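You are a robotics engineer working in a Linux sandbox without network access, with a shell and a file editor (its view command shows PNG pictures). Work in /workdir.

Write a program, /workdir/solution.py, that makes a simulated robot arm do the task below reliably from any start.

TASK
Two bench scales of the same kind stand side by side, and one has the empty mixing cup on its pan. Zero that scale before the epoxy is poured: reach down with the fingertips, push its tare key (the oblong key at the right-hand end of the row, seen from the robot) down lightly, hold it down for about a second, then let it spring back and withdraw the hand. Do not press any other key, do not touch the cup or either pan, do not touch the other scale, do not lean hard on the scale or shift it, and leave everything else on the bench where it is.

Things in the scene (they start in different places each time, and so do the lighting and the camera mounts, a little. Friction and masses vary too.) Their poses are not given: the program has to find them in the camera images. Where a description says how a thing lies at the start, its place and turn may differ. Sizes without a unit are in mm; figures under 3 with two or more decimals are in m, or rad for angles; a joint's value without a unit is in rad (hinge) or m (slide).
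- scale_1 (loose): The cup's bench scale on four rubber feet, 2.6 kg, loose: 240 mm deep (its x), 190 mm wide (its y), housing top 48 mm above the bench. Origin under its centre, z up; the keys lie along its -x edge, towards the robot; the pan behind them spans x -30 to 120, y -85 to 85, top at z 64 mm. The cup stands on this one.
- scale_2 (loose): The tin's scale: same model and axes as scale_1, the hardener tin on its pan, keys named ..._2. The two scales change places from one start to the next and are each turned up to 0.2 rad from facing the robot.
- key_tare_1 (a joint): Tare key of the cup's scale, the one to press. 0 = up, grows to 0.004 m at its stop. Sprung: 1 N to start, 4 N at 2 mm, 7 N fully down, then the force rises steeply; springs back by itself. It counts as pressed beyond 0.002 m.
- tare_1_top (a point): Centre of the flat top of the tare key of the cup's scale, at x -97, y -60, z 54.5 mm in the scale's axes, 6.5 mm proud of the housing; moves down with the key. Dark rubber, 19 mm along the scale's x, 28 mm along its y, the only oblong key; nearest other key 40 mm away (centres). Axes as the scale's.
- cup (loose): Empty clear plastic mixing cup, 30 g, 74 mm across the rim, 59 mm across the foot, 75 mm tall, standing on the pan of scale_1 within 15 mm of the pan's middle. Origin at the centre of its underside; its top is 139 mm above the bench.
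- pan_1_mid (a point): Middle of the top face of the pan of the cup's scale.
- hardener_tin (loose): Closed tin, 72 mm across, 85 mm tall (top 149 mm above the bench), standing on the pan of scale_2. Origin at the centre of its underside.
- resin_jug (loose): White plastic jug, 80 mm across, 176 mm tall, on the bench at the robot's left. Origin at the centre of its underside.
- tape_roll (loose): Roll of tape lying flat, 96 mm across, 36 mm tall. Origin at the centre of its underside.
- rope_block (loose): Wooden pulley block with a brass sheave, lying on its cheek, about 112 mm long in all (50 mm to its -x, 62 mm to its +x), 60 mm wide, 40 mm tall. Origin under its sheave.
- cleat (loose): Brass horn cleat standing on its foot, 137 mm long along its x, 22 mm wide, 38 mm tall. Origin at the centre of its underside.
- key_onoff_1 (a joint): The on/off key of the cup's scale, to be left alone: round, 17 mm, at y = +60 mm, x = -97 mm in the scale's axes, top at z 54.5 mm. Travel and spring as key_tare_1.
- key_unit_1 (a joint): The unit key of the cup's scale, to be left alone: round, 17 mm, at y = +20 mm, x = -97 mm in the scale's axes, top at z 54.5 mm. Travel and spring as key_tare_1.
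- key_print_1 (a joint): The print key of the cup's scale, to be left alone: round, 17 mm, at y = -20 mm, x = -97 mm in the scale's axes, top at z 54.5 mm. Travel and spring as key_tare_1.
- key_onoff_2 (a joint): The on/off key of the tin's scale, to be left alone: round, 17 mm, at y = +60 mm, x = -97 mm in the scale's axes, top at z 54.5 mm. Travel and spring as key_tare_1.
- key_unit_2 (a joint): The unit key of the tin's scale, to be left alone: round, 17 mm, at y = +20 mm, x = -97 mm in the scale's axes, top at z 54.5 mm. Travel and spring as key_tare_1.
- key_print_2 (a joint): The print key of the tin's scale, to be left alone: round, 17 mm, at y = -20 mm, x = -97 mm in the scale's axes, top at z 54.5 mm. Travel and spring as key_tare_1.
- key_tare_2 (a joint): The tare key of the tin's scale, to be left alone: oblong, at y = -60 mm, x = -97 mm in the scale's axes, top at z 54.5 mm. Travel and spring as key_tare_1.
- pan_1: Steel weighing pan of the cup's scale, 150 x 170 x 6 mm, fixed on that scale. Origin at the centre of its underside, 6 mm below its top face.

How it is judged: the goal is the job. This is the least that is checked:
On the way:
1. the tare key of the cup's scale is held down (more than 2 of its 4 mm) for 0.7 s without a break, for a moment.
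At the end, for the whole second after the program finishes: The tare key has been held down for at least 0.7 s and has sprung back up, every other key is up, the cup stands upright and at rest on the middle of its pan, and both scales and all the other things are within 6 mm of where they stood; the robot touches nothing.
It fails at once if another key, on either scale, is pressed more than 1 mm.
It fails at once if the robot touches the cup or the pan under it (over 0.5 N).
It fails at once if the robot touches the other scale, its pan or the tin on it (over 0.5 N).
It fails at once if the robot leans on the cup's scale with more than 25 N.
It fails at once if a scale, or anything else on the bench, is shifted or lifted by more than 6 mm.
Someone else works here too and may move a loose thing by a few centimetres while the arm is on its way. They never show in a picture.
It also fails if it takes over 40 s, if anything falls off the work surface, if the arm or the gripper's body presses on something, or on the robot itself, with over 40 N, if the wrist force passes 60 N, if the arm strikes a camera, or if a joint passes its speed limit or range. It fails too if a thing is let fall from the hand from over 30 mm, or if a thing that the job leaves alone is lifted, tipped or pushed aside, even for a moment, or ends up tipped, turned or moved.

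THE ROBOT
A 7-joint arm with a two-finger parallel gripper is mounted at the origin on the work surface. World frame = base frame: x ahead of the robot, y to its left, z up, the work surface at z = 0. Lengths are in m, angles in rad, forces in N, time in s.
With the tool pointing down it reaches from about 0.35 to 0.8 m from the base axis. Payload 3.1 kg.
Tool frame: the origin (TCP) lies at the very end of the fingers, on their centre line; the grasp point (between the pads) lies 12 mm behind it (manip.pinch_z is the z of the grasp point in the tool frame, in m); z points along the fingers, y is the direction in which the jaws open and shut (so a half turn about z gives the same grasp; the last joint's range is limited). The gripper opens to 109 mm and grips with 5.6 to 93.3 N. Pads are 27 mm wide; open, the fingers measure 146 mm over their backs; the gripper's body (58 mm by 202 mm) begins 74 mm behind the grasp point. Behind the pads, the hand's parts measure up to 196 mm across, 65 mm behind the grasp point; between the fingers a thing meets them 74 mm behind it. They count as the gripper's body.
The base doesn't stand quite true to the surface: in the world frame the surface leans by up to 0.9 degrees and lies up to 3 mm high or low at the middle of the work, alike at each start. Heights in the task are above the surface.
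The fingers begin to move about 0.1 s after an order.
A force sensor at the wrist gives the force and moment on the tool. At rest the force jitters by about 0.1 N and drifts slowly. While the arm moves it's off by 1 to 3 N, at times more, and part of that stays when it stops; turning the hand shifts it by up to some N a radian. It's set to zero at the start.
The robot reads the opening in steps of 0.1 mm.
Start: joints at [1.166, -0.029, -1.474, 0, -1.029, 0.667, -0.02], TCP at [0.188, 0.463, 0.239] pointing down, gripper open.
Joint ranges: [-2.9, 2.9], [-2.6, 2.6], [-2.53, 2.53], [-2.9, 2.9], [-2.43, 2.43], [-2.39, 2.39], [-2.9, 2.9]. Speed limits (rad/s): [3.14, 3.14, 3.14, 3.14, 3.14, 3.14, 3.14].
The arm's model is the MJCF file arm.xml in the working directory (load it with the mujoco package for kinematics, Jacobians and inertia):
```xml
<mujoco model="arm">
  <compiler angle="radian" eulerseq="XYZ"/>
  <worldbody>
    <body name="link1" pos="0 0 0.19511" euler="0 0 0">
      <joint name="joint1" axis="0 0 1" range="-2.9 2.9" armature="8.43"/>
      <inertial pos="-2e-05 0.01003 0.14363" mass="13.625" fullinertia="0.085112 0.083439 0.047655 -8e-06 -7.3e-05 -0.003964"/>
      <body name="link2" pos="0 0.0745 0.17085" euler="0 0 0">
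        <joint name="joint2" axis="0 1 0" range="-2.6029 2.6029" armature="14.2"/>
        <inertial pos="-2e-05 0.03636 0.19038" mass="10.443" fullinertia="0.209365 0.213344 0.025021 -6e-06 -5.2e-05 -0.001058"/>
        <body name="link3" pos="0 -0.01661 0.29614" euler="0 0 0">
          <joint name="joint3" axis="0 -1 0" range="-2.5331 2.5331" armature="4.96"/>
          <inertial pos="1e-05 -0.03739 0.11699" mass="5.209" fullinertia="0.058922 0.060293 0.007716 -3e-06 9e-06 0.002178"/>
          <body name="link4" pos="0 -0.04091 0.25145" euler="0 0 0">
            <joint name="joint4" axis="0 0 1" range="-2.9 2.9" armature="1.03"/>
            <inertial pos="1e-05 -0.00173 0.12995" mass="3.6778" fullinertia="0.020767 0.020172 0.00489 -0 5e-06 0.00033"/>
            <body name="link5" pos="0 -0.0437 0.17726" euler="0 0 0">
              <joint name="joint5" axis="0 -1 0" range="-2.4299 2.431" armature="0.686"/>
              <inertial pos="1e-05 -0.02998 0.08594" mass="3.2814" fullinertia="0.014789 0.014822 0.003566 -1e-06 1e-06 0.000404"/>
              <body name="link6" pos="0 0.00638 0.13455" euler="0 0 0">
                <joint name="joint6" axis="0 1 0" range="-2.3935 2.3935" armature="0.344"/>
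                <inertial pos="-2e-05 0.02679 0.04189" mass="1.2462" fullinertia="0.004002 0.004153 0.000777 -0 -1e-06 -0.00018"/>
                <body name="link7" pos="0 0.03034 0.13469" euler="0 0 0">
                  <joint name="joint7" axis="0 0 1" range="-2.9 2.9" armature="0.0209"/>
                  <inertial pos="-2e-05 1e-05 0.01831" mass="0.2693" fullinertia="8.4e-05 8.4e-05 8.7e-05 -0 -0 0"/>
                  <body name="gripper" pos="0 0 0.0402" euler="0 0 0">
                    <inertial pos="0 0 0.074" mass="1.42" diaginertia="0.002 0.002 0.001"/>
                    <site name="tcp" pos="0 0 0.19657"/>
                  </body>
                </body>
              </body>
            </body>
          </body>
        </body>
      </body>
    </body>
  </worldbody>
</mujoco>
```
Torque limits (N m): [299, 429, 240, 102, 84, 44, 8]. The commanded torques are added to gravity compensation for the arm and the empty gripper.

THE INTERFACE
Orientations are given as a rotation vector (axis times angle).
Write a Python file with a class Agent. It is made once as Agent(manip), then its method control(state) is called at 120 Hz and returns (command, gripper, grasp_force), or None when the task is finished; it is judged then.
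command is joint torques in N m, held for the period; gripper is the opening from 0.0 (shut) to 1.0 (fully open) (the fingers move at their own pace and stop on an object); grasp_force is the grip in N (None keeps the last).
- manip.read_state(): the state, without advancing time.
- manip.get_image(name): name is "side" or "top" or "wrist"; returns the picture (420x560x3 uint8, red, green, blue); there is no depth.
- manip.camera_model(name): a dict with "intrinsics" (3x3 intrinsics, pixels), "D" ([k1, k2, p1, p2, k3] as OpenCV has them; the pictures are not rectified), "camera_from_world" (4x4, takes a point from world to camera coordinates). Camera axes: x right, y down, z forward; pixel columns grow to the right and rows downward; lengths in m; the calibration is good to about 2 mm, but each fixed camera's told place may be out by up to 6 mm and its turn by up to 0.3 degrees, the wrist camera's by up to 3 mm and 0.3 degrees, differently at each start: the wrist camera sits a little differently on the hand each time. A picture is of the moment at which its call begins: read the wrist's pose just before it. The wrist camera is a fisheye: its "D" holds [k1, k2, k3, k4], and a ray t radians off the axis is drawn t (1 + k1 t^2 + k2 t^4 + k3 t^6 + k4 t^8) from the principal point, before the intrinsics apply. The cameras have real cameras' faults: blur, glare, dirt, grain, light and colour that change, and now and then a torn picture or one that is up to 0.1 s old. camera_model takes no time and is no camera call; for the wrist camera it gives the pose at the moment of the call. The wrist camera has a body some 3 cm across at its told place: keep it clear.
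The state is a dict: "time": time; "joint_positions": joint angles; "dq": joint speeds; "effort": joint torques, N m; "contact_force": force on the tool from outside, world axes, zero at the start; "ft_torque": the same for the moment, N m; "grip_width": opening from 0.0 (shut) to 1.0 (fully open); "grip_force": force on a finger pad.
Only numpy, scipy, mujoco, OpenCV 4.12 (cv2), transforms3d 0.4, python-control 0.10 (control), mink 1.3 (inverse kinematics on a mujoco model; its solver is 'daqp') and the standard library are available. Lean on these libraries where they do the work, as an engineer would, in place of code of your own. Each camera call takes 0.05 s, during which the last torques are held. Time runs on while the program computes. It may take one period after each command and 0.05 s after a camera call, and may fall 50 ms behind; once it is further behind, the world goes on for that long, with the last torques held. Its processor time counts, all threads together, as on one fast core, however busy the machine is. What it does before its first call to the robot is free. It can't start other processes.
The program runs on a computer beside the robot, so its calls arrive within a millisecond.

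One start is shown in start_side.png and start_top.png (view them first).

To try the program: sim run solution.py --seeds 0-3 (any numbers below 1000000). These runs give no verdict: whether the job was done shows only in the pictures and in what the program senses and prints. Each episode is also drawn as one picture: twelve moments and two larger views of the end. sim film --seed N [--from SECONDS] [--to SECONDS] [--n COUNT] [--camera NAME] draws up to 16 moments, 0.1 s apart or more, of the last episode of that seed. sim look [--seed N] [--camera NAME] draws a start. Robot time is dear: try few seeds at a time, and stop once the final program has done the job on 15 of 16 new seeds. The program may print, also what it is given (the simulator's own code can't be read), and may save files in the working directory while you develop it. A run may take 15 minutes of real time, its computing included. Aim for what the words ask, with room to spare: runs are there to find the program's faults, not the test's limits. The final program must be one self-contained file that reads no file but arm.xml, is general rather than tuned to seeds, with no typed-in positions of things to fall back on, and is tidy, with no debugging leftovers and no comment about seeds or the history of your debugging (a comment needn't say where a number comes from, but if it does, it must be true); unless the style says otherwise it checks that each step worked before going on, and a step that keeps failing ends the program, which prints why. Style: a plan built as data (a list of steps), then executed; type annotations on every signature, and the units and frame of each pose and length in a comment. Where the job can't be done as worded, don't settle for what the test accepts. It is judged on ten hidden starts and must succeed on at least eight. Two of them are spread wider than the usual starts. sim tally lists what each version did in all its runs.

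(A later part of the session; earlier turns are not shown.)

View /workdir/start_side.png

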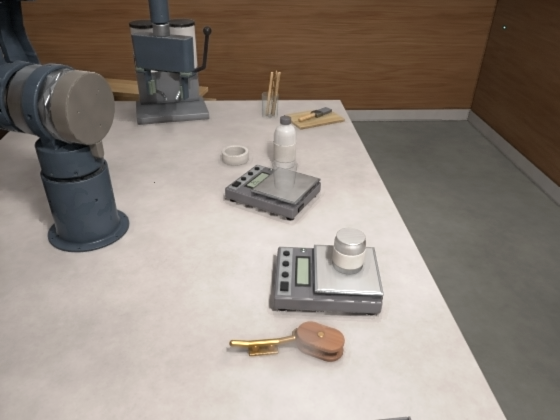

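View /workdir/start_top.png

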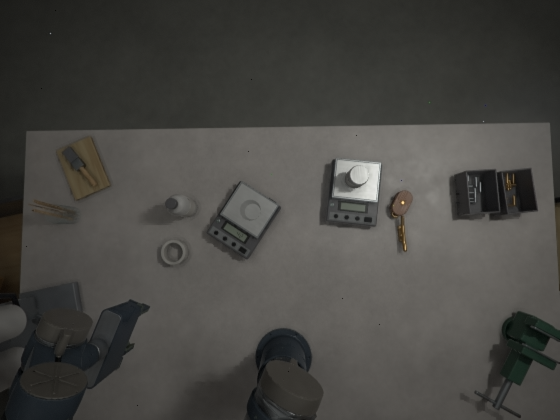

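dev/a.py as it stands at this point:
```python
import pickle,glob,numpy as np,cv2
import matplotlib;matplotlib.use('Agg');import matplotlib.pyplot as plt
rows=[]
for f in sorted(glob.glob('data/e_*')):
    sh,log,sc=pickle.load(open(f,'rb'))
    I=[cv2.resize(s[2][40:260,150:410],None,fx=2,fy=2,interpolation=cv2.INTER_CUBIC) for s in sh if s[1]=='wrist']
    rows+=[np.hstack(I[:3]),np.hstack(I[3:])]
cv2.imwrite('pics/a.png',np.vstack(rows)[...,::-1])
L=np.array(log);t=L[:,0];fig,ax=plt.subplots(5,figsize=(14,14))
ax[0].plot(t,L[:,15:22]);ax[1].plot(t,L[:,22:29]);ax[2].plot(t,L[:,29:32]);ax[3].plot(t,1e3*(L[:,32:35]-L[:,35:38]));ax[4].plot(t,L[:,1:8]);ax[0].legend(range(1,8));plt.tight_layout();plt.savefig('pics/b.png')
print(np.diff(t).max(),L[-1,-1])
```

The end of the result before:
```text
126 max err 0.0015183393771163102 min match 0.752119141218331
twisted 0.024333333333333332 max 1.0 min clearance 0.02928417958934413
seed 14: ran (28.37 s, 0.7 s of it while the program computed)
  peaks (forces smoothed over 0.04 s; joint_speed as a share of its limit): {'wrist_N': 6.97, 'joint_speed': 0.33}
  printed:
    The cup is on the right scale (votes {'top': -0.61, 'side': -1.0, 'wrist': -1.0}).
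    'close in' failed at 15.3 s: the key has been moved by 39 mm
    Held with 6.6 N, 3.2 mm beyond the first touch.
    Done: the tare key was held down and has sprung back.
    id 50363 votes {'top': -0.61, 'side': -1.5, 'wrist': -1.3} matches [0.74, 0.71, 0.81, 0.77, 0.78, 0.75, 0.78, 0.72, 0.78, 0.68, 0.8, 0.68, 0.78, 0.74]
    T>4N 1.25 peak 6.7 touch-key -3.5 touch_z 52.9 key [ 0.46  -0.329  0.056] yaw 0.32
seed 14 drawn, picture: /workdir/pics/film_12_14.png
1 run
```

```bash
cd /workdir; awk 'length>100' solution.py; python -m pyflakes solution.py 2>&1 | head; sim run solution.py --seeds 5000-5007
```

```text
seed 5000: ran (21.51 s, 0.12 s of it while the program computed)
  peaks (forces smoothed over 0.04 s; joint_speed as a share of its limit): {'wrist_N': 6.58, 'joint_speed': 0.24}
  printed:
    The cup is on the right scale (votes {'top': -0.98, 'side': -0.99, 'wrist': -0.92}).
    Held with 6.5 N, 3.1 mm beyond the first touch.
    Done: the tare key was held down and has sprung back.
seed 5001: ran (21.97 s, 0.21 s of it while the program computed)
  peaks (forces smoothed over 0.04 s; joint_speed as a share of its limit): {'wrist_N': 7.1, 'joint_speed': 0.48}
  printed:
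    The cup is on the right scale (votes {'top': -1.0, 'side': -1.0, 'wrist': -0.55}).
    Held with 6.7 N, 3.1 mm beyond the first touch.
    Done: the tare key was held down and has sprung back.
seed 5002: ran (23.22 s, 0.19 s of it while the program computed)
  peaks (forces smoothed over 0.04 s; joint_speed as a share of its limit): {'wrist_N': 6.85, 'joint_speed': 0.48}
  printed:
    The cup is on the left scale (votes {'top': 0.1, 'side': 1.0, 'wrist': 0.59}).
    Held with 6.6 N, 3.1 mm beyond the first touch.
    Done: the tare key was held down and has sprung back.
seed 5003: ran (22.39 s, 0.16 s of it while the program computed)
  peaks (forces smoothed over 0.04 s; joint_speed as a share of its limit): {'wrist_N': 6.81, 'joint_speed': 0.28}
  printed:
    The cup is on the left scale (votes {'top': 0.49, 'side': 1.0, 'wrist': 0.98}).
    Held with 6.6 N, 3.1 mm beyond the first touch.
    Done: the tare key was held down and has sprung back.
seed 5004: ran (22.1 s, 0.71 s of it while the program computed)
  peaks (forces smoothed over 0.04 s; joint_speed as a share of its limit): {'wrist_N': 6.65, 'joint_speed': 0.26}
  printed:
    The cup is on the right scale (votes {'top': -0.54, 'side': -1.0, 'wrist': -0.7}).
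    Held with 6.6 N, 3.1 mm beyond the first touch.
    Done: the tare key was held down and has sprung back.
seed 5005: ran (22.24 s, 0.08 s of it while the program computed)
  peaks (forces smoothed over 0.04 s; joint_speed as a share of its limit): {'wrist_N': 6.82, 'joint_speed': 0.38}
  printed:
    The cup is on the right scale (votes {'top': -0.35, 'side': -1.0, 'wrist': -0.91}).
    Held with 6.6 N, 3.1 mm beyond the first touch.
    Done: the tare key was held down and has sprung back.
seed 5006: ran (23.4 s, 0.67 s of it while the program computed)
  peaks (forces smoothed over 0.04 s; joint_speed as a share of its limit): {'wrist_N': 6.47, 'joint_speed': 0.39}
  printed:
    The cup is on the left scale (votes {'top': 0.97, 'side': 0.96, 'wrist': 1.0}).
    Held with 6.5 N, 2.9 mm beyond the first touch.
    Done: the tare key was held down and has sprung back.
seed 5007: ran (21.96 s, 0.33 s of it while the program computed)
  peaks (forces smoothed over 0.04 s; joint_speed as a share of its limit): {'wrist_N': 6.83, 'joint_speed': 0.36}
  printed:
    The cup is on the right scale (votes {'top': -0.82, 'side': -0.85, 'wrist': -1.0}).
    Held with 6.6 N, 3.3 mm beyond the first touch.
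    Done: the tare key was held down and has sprung back.
seed 5000 drawn, picture: /workdir/pics/film_20_5000.png
seed 5001 drawn, picture: /workdir/pics/film_20_5001.png
seed 5002 drawn, picture: /workdir/pics/film_20_5002.png
seed 5003 drawn, picture: /workdir/pics/film_20_5003.png
seed 5004 drawn, picture: /workdir/pics/film_20_5004.png
seed 5005 drawn, picture: /workdir/pics/film_20_5005.png
seed 5006 drawn, picture: /workdir/pics/film_20_5006.png
seed 5007 drawn, picture: /workdir/pics/film_20_5007.png
8 run
```

```bash
cd /workdir; cat > dev/m.py <<'E'
import cv2,numpy as np,glob,sys
rows=[]
for s in range(int(sys.argv[1]),int(sys.argv[1])+8):
    I=cv2.imread(sorted(glob.glob(f'pics/film_*_{s}.png'))[-1])
    c=lambda r,k:cv2.resize(I[r*225+50:r*225+210,k*300+80:k*300+240],(260,260),interpolation=cv2.INTER_CUBIC)
    w=I[740:960,170:430];w=cv2.resize(w,(307,260));cv2.putText(w,str(s),(5,20),0,.7,(0,255,255),2)
    rows.append(np.hstack([c(0,0),c(2,3),w]))
cv2.imwrite('pics/a.png',np.vstack([np.hstack(rows[i:i+2]) for i in range(0,8,2)]))
E
python dev/m.py 5000
```

View /workdir/pics/a.png

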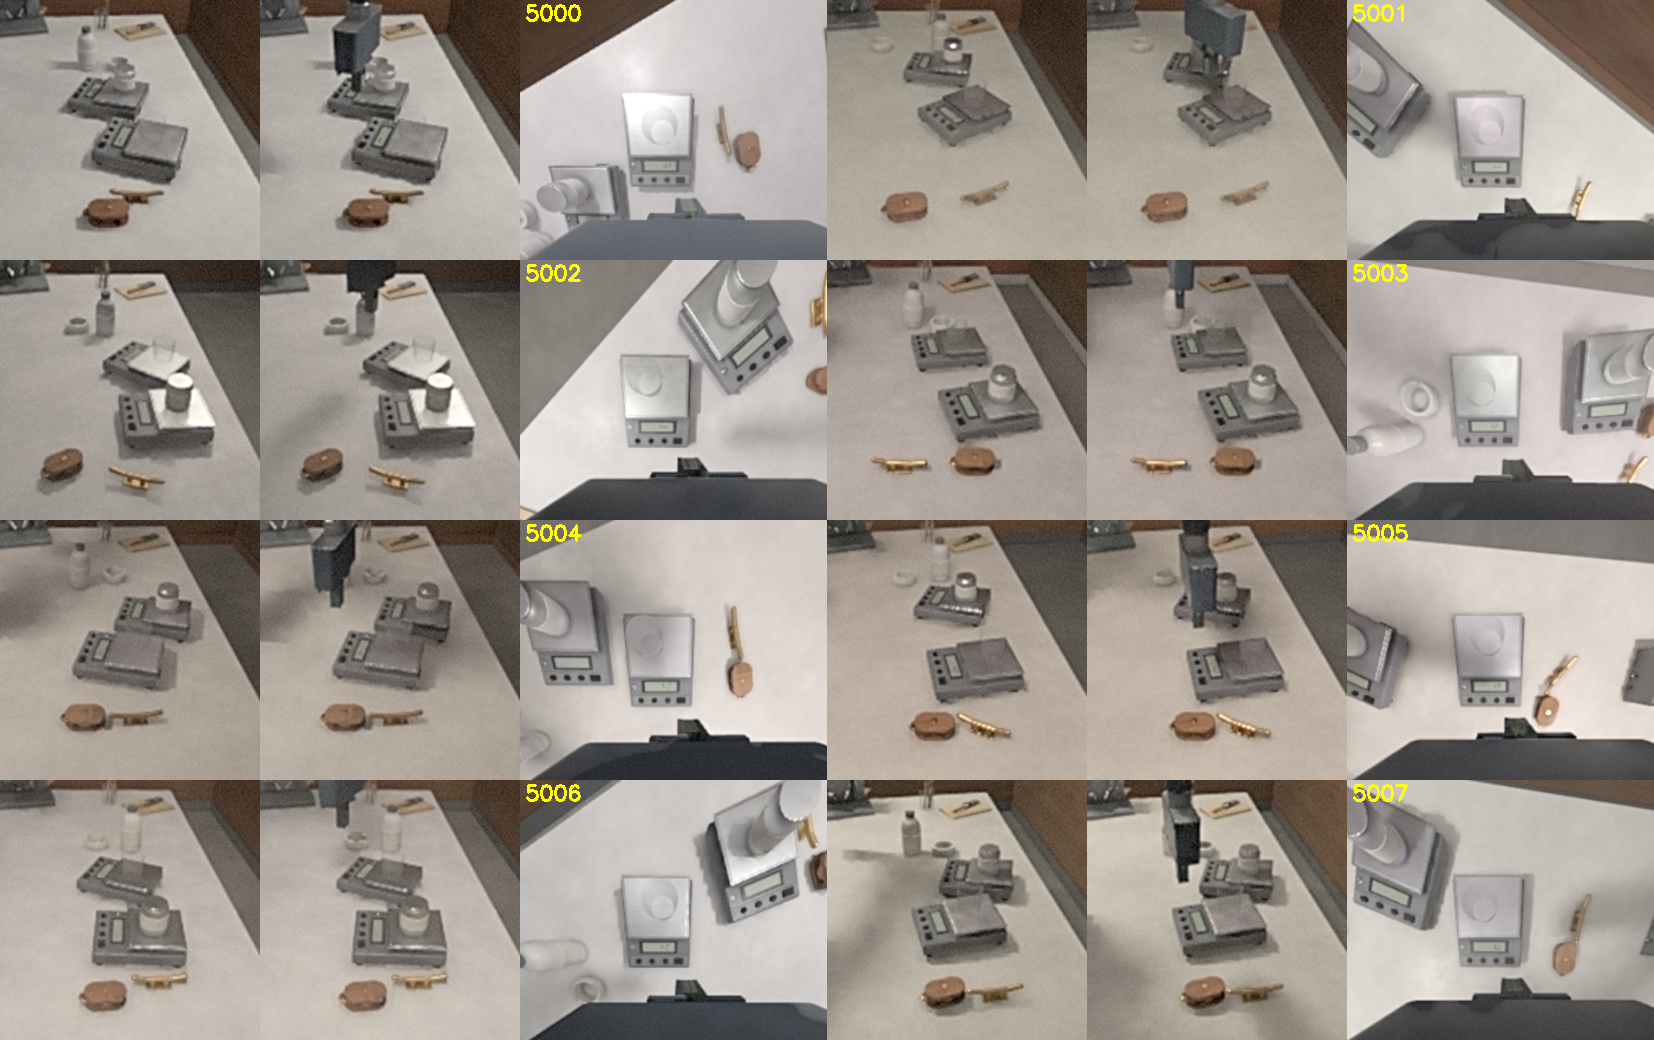

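```bash
cd /workdir; sim film --seed 5004 --n 16 --camera wrist; sim look --seed 5004 --camera top; ls -t pics | head -3
```

View /workdir/pics/film_20_5004.png

```text
picture: /workdir/pics/part_1_5004.png
picture: /workdir/pics/look_28.png
look_28.png
part_1_5004.png
a.png
```

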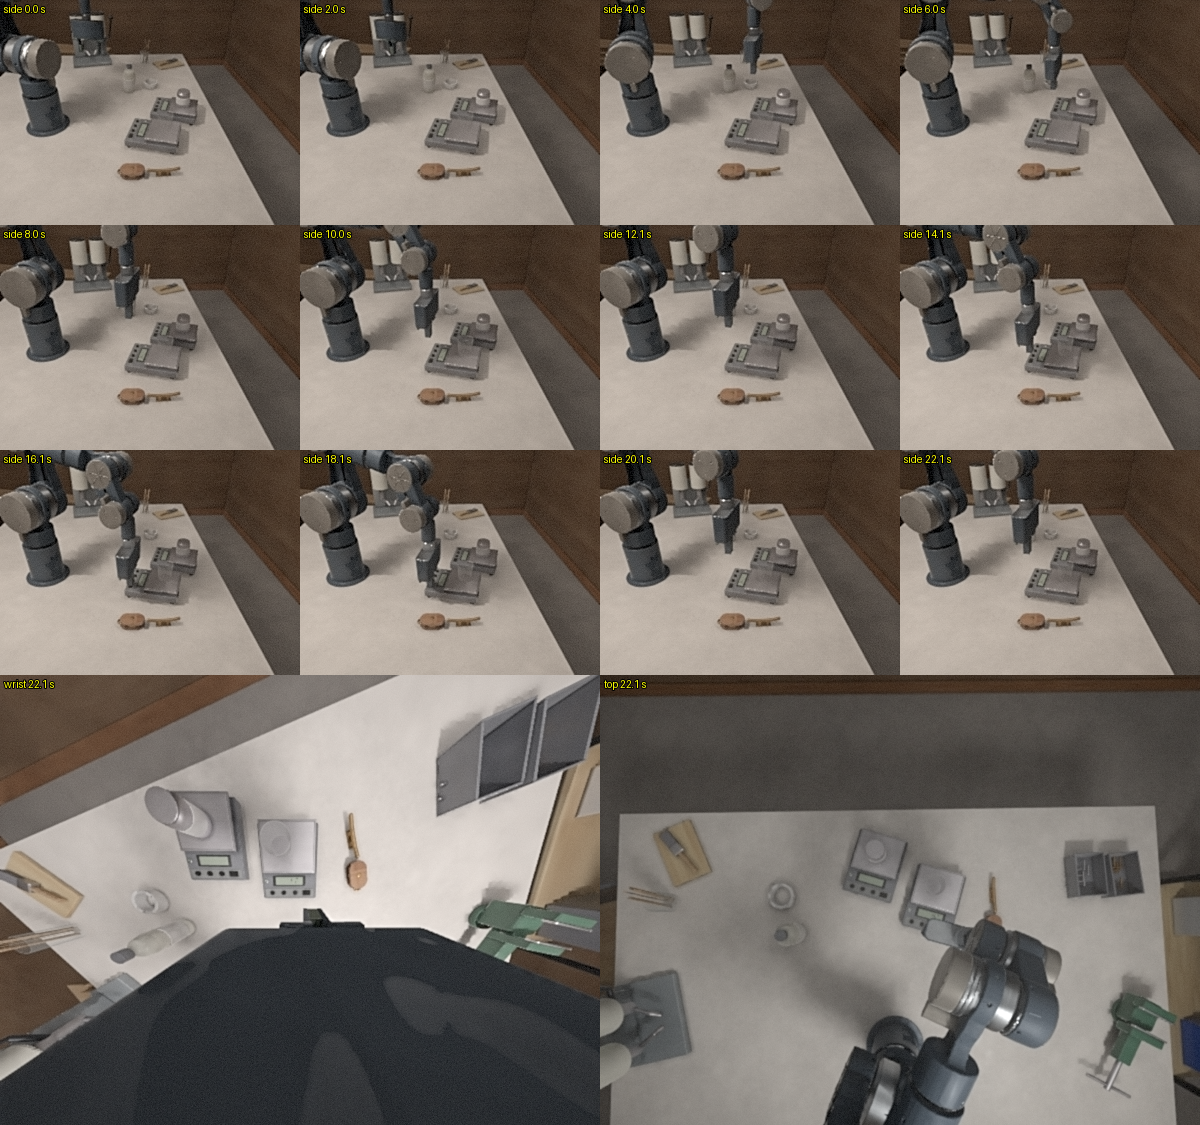

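```bash
cd /workdir; python -c "
import cv2,numpy as np
a=cv2.imread('pics/look_28.png')[110:260,210:390];b=cv2.imread('pics/film_20_5004.png')[795:955,825:1017]
cv2.imwrite('pics/a.png',np.hstack([cv2.resize(i,(720,600),interpolation=cv2.INTER_CUBIC) for i in(a,b)]))"
```

View /workdir/pics/a.png

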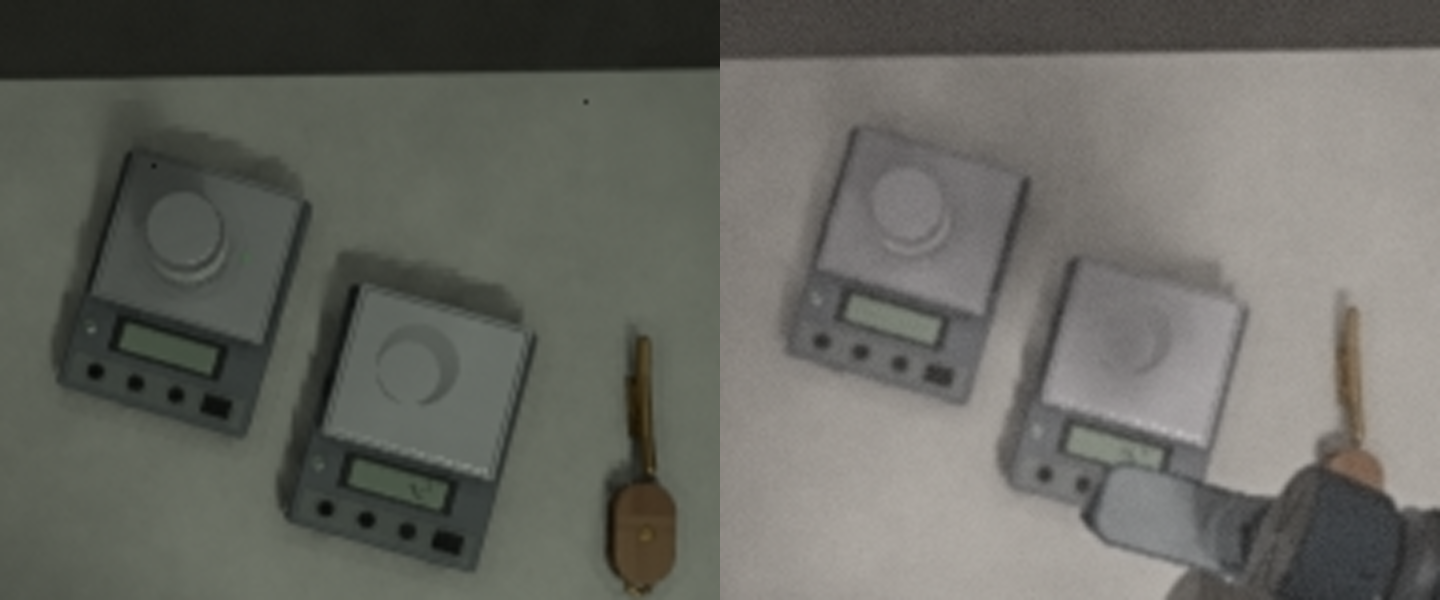

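```bash
cd /workdir; sim run solution.py --seeds 7100-7107 | grep -v drawn; python dev/m.py 7100; sim tally
```

View /workdir/pics/a.png

```text
seed 7100: ran (22.1 s, 0.25 s of it while the program computed)
  peaks (forces smoothed over 0.04 s; joint_speed as a share of its limit): {'wrist_N': 6.7, 'joint_speed': 0.31}
  printed:
    The cup is on the left scale (votes {'top': 0.62, 'side': 1.0, 'wrist': 1.0}).
    Held with 6.6 N, 3.0 mm beyond the first touch.
    Done: the tare key was held down and has sprung back.
seed 7101: ran (21.83 s, 0.22 s of it while the program computed)
  peaks (forces smoothed over 0.04 s; joint_speed as a share of its limit): {'wrist_N': 6.81, 'joint_speed': 0.26}
  printed:
    The cup is on the right scale (votes {'top': -1.0, 'side': -0.77, 'wrist': -1.0}).
    Held with 6.6 N, 2.9 mm beyond the first touch.
    Done: the tare key was held down and has sprung back.
seed 7102: ran (22.58 s, 0.11 s of it while the program computed)
  peaks (forces smoothed over 0.04 s; joint_speed as a share of its limit): {'wrist_N': 7.04, 'joint_speed': 0.26}
  printed:
    The cup is on the left scale (votes {'top': 0.77, 'side': 1.0, 'wrist': 0.87}).
    Held with 6.6 N, 3.1 mm beyond the first touch.
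    Done: the tare key was held down and has sprung back.
seed 7103: ran (21.66 s, 0.15 s of it while the program computed)
  peaks (forces smoothed over 0.04 s; joint_speed as a share of its limit): {'wrist_N': 6.49, 'joint_speed': 0.26}
  printed:
    The cup is on the right scale (votes {'top': -0.59, 'side': -0.9, 'wrist': -0.69}).
    Held with 6.6 N, 3.1 mm beyond the first touch.
    Done: the tare key was held down and has sprung back.
seed 7104: ran (21.71 s, 0.63 s of it while the program computed)
  peaks (forces smoothed over 0.04 s; joint_speed as a share of its limit): {'wrist_N': 6.62, 'joint_speed': 0.25}
  printed:
    The cup is on the right scale (votes {'top': -0.59, 'side': -1.0, 'wrist': -0.8}).
    Held with 6.6 N, 3.2 mm beyond the first touch.
    Done: the tare key was held down and has sprung back.
seed 7105: ran (21.94 s, 0.57 s of it while the program computed)
  peaks (forces smoothed over 0.04 s; joint_speed as a share of its limit): {'wrist_N': 6.8, 'joint_speed': 0.26}
  printed:
    The cup is on the left scale (votes {'top': 1.0, 'side': 1.0, 'wrist': 0.98}).
    Held with 6.6 N, 3.2 mm beyond the first touch.
    Done: the tare key was held down and has sprung back.
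seed 7106: ran (22.65 s, 0.06 s of it while the program computed)
  peaks (forces smoothed over 0.04 s; joint_speed as a share of its limit): {'wrist_N': 6.65, 'joint_speed': 0.26}
  printed:
    The cup is on the left scale (votes {'top': 0.65, 'side': 1.0, 'wrist': 0.28}).
    Held with 6.7 N, 2.8 mm beyond the first touch.
    Done: the tare key was held down and has sprung back.
seed 7107: ran (22.88 s, 0.83 s of it while the program computed)
  peaks (forces smoothed over 0.04 s; joint_speed as a share of its limit): {'wrist_N': 6.7, 'joint_speed': 0.33}
  printed:
    The cup is on the left scale (votes {'top': 0.51, 'side': 1.0, 'wrist': 0.68}).
    Held with 6.6 N, 3.0 mm beyond the first touch.
    Done: the tare key was held down and has sprung back.
8 run
version 1, dev/probe.py: 2 runs, on seeds 0-1; peak wrist force 2 N, highest fall 0 mm, largest shift of a thing to be left alone 0 mm
version 2, dev/explore.py: 2 runs, on seeds 0-1; peak wrist force 3 N, highest fall 0 mm, largest shift of a thing to be left alone 0 mm
version 3, dev/logged.py: 3 runs, on seeds 0-2; peak wrist force 7 N, highest fall 0 mm, largest shift of a thing to be left alone 0 mm
version 4, dev/logged.py: 4 runs, on seeds 10-13; peak wrist force 8 N, highest fall 0 mm, largest shift of a thing to be left alone 0 mm
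version 5, dev/injected.py: 1 runs, on seeds 14; peak wrist force 7 N, highest fall 0 mm, largest shift of a thing to be left alone 0 mm
version 6, solution.py as it stands: 16 runs, on seeds 5000-5007,7100-7107; peak wrist force 7 N, highest fall 0 mm, largest shift of a thing to be left alone 0 mm
```

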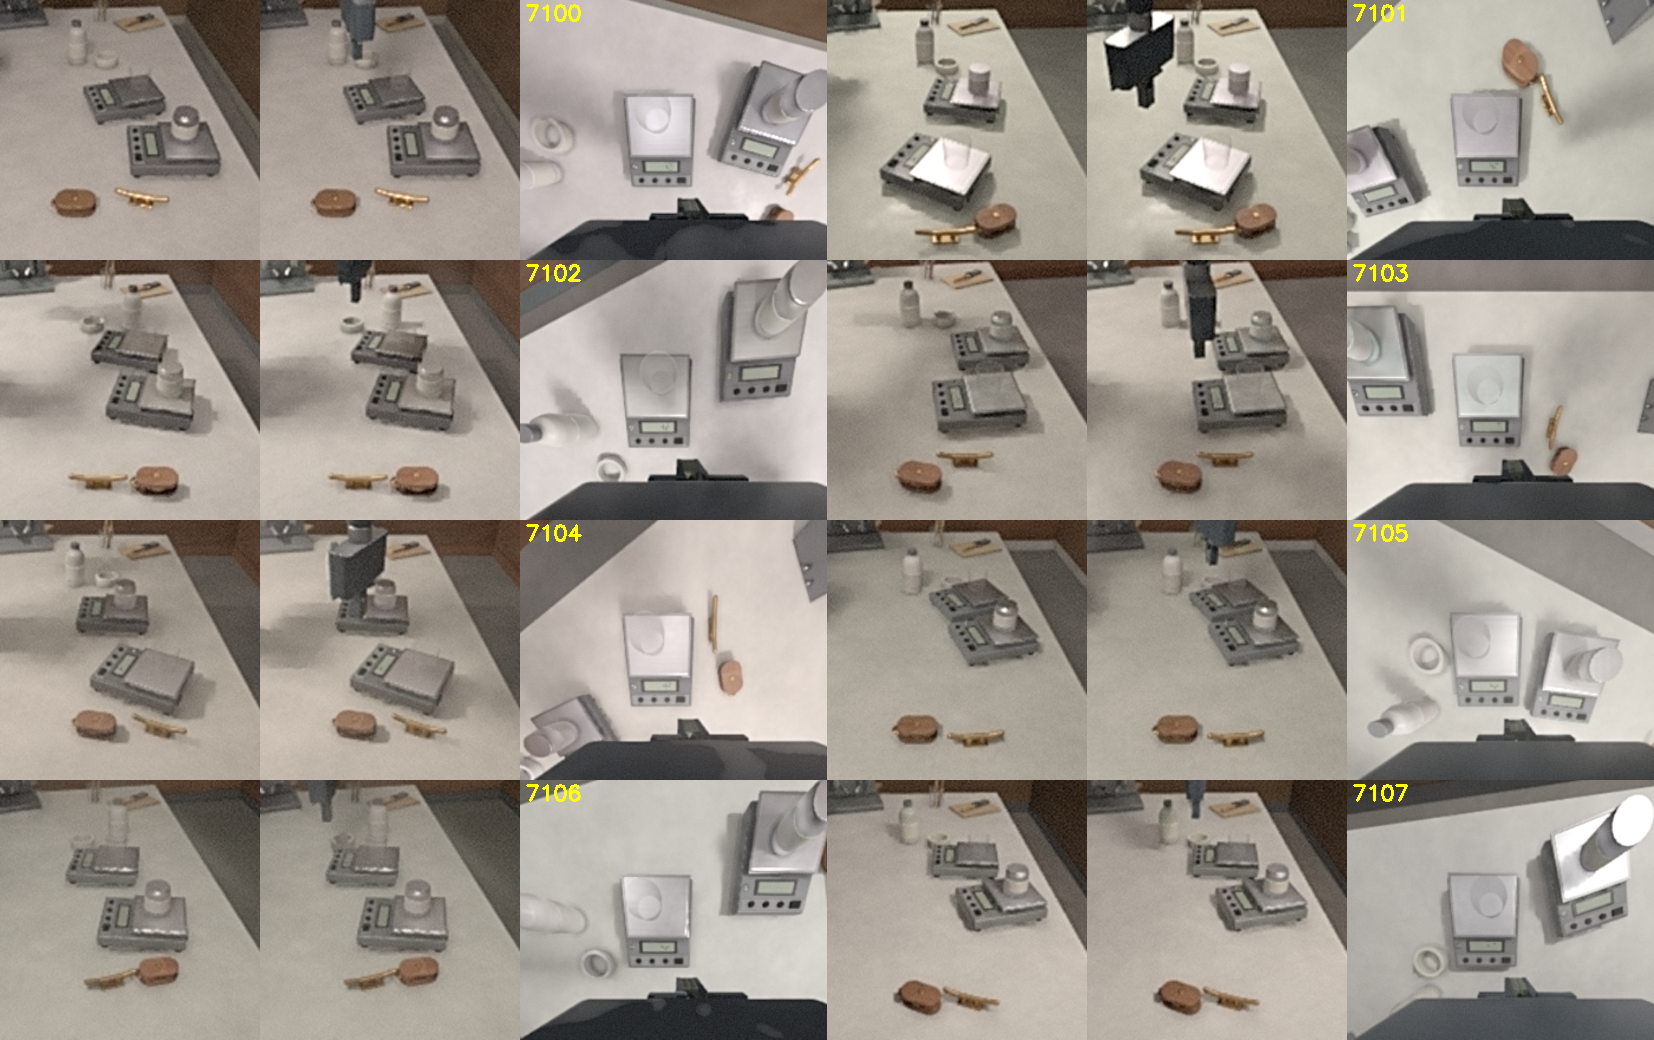

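```bash
cd /workdir; cp solution.py dev/tested.py; sed -i 's/^HOLD_TIME = 0.9  #.*/HOLD_TIME = 0.9  # s; the key is also down for a few tenths more while it is pushed and released/' solution.py; python -c "
import ast;print(ast.dump(ast.parse(open('solution.py').read()))==ast.dump(ast.parse(open('dev/tested.py').read())))"; diff dev/tested.py solution.py; grep -n -i -E "seed|debug|pickle|open\(" solution.py
```

```text
True
84c84
< HOLD_TIME = 0.9  # s at DOWN_FORCE or more; pushing and releasing add about 0.2 s
---
> HOLD_TIME = 0.9  # s; the key is also down for a few tenths more while it is pushed and released
```

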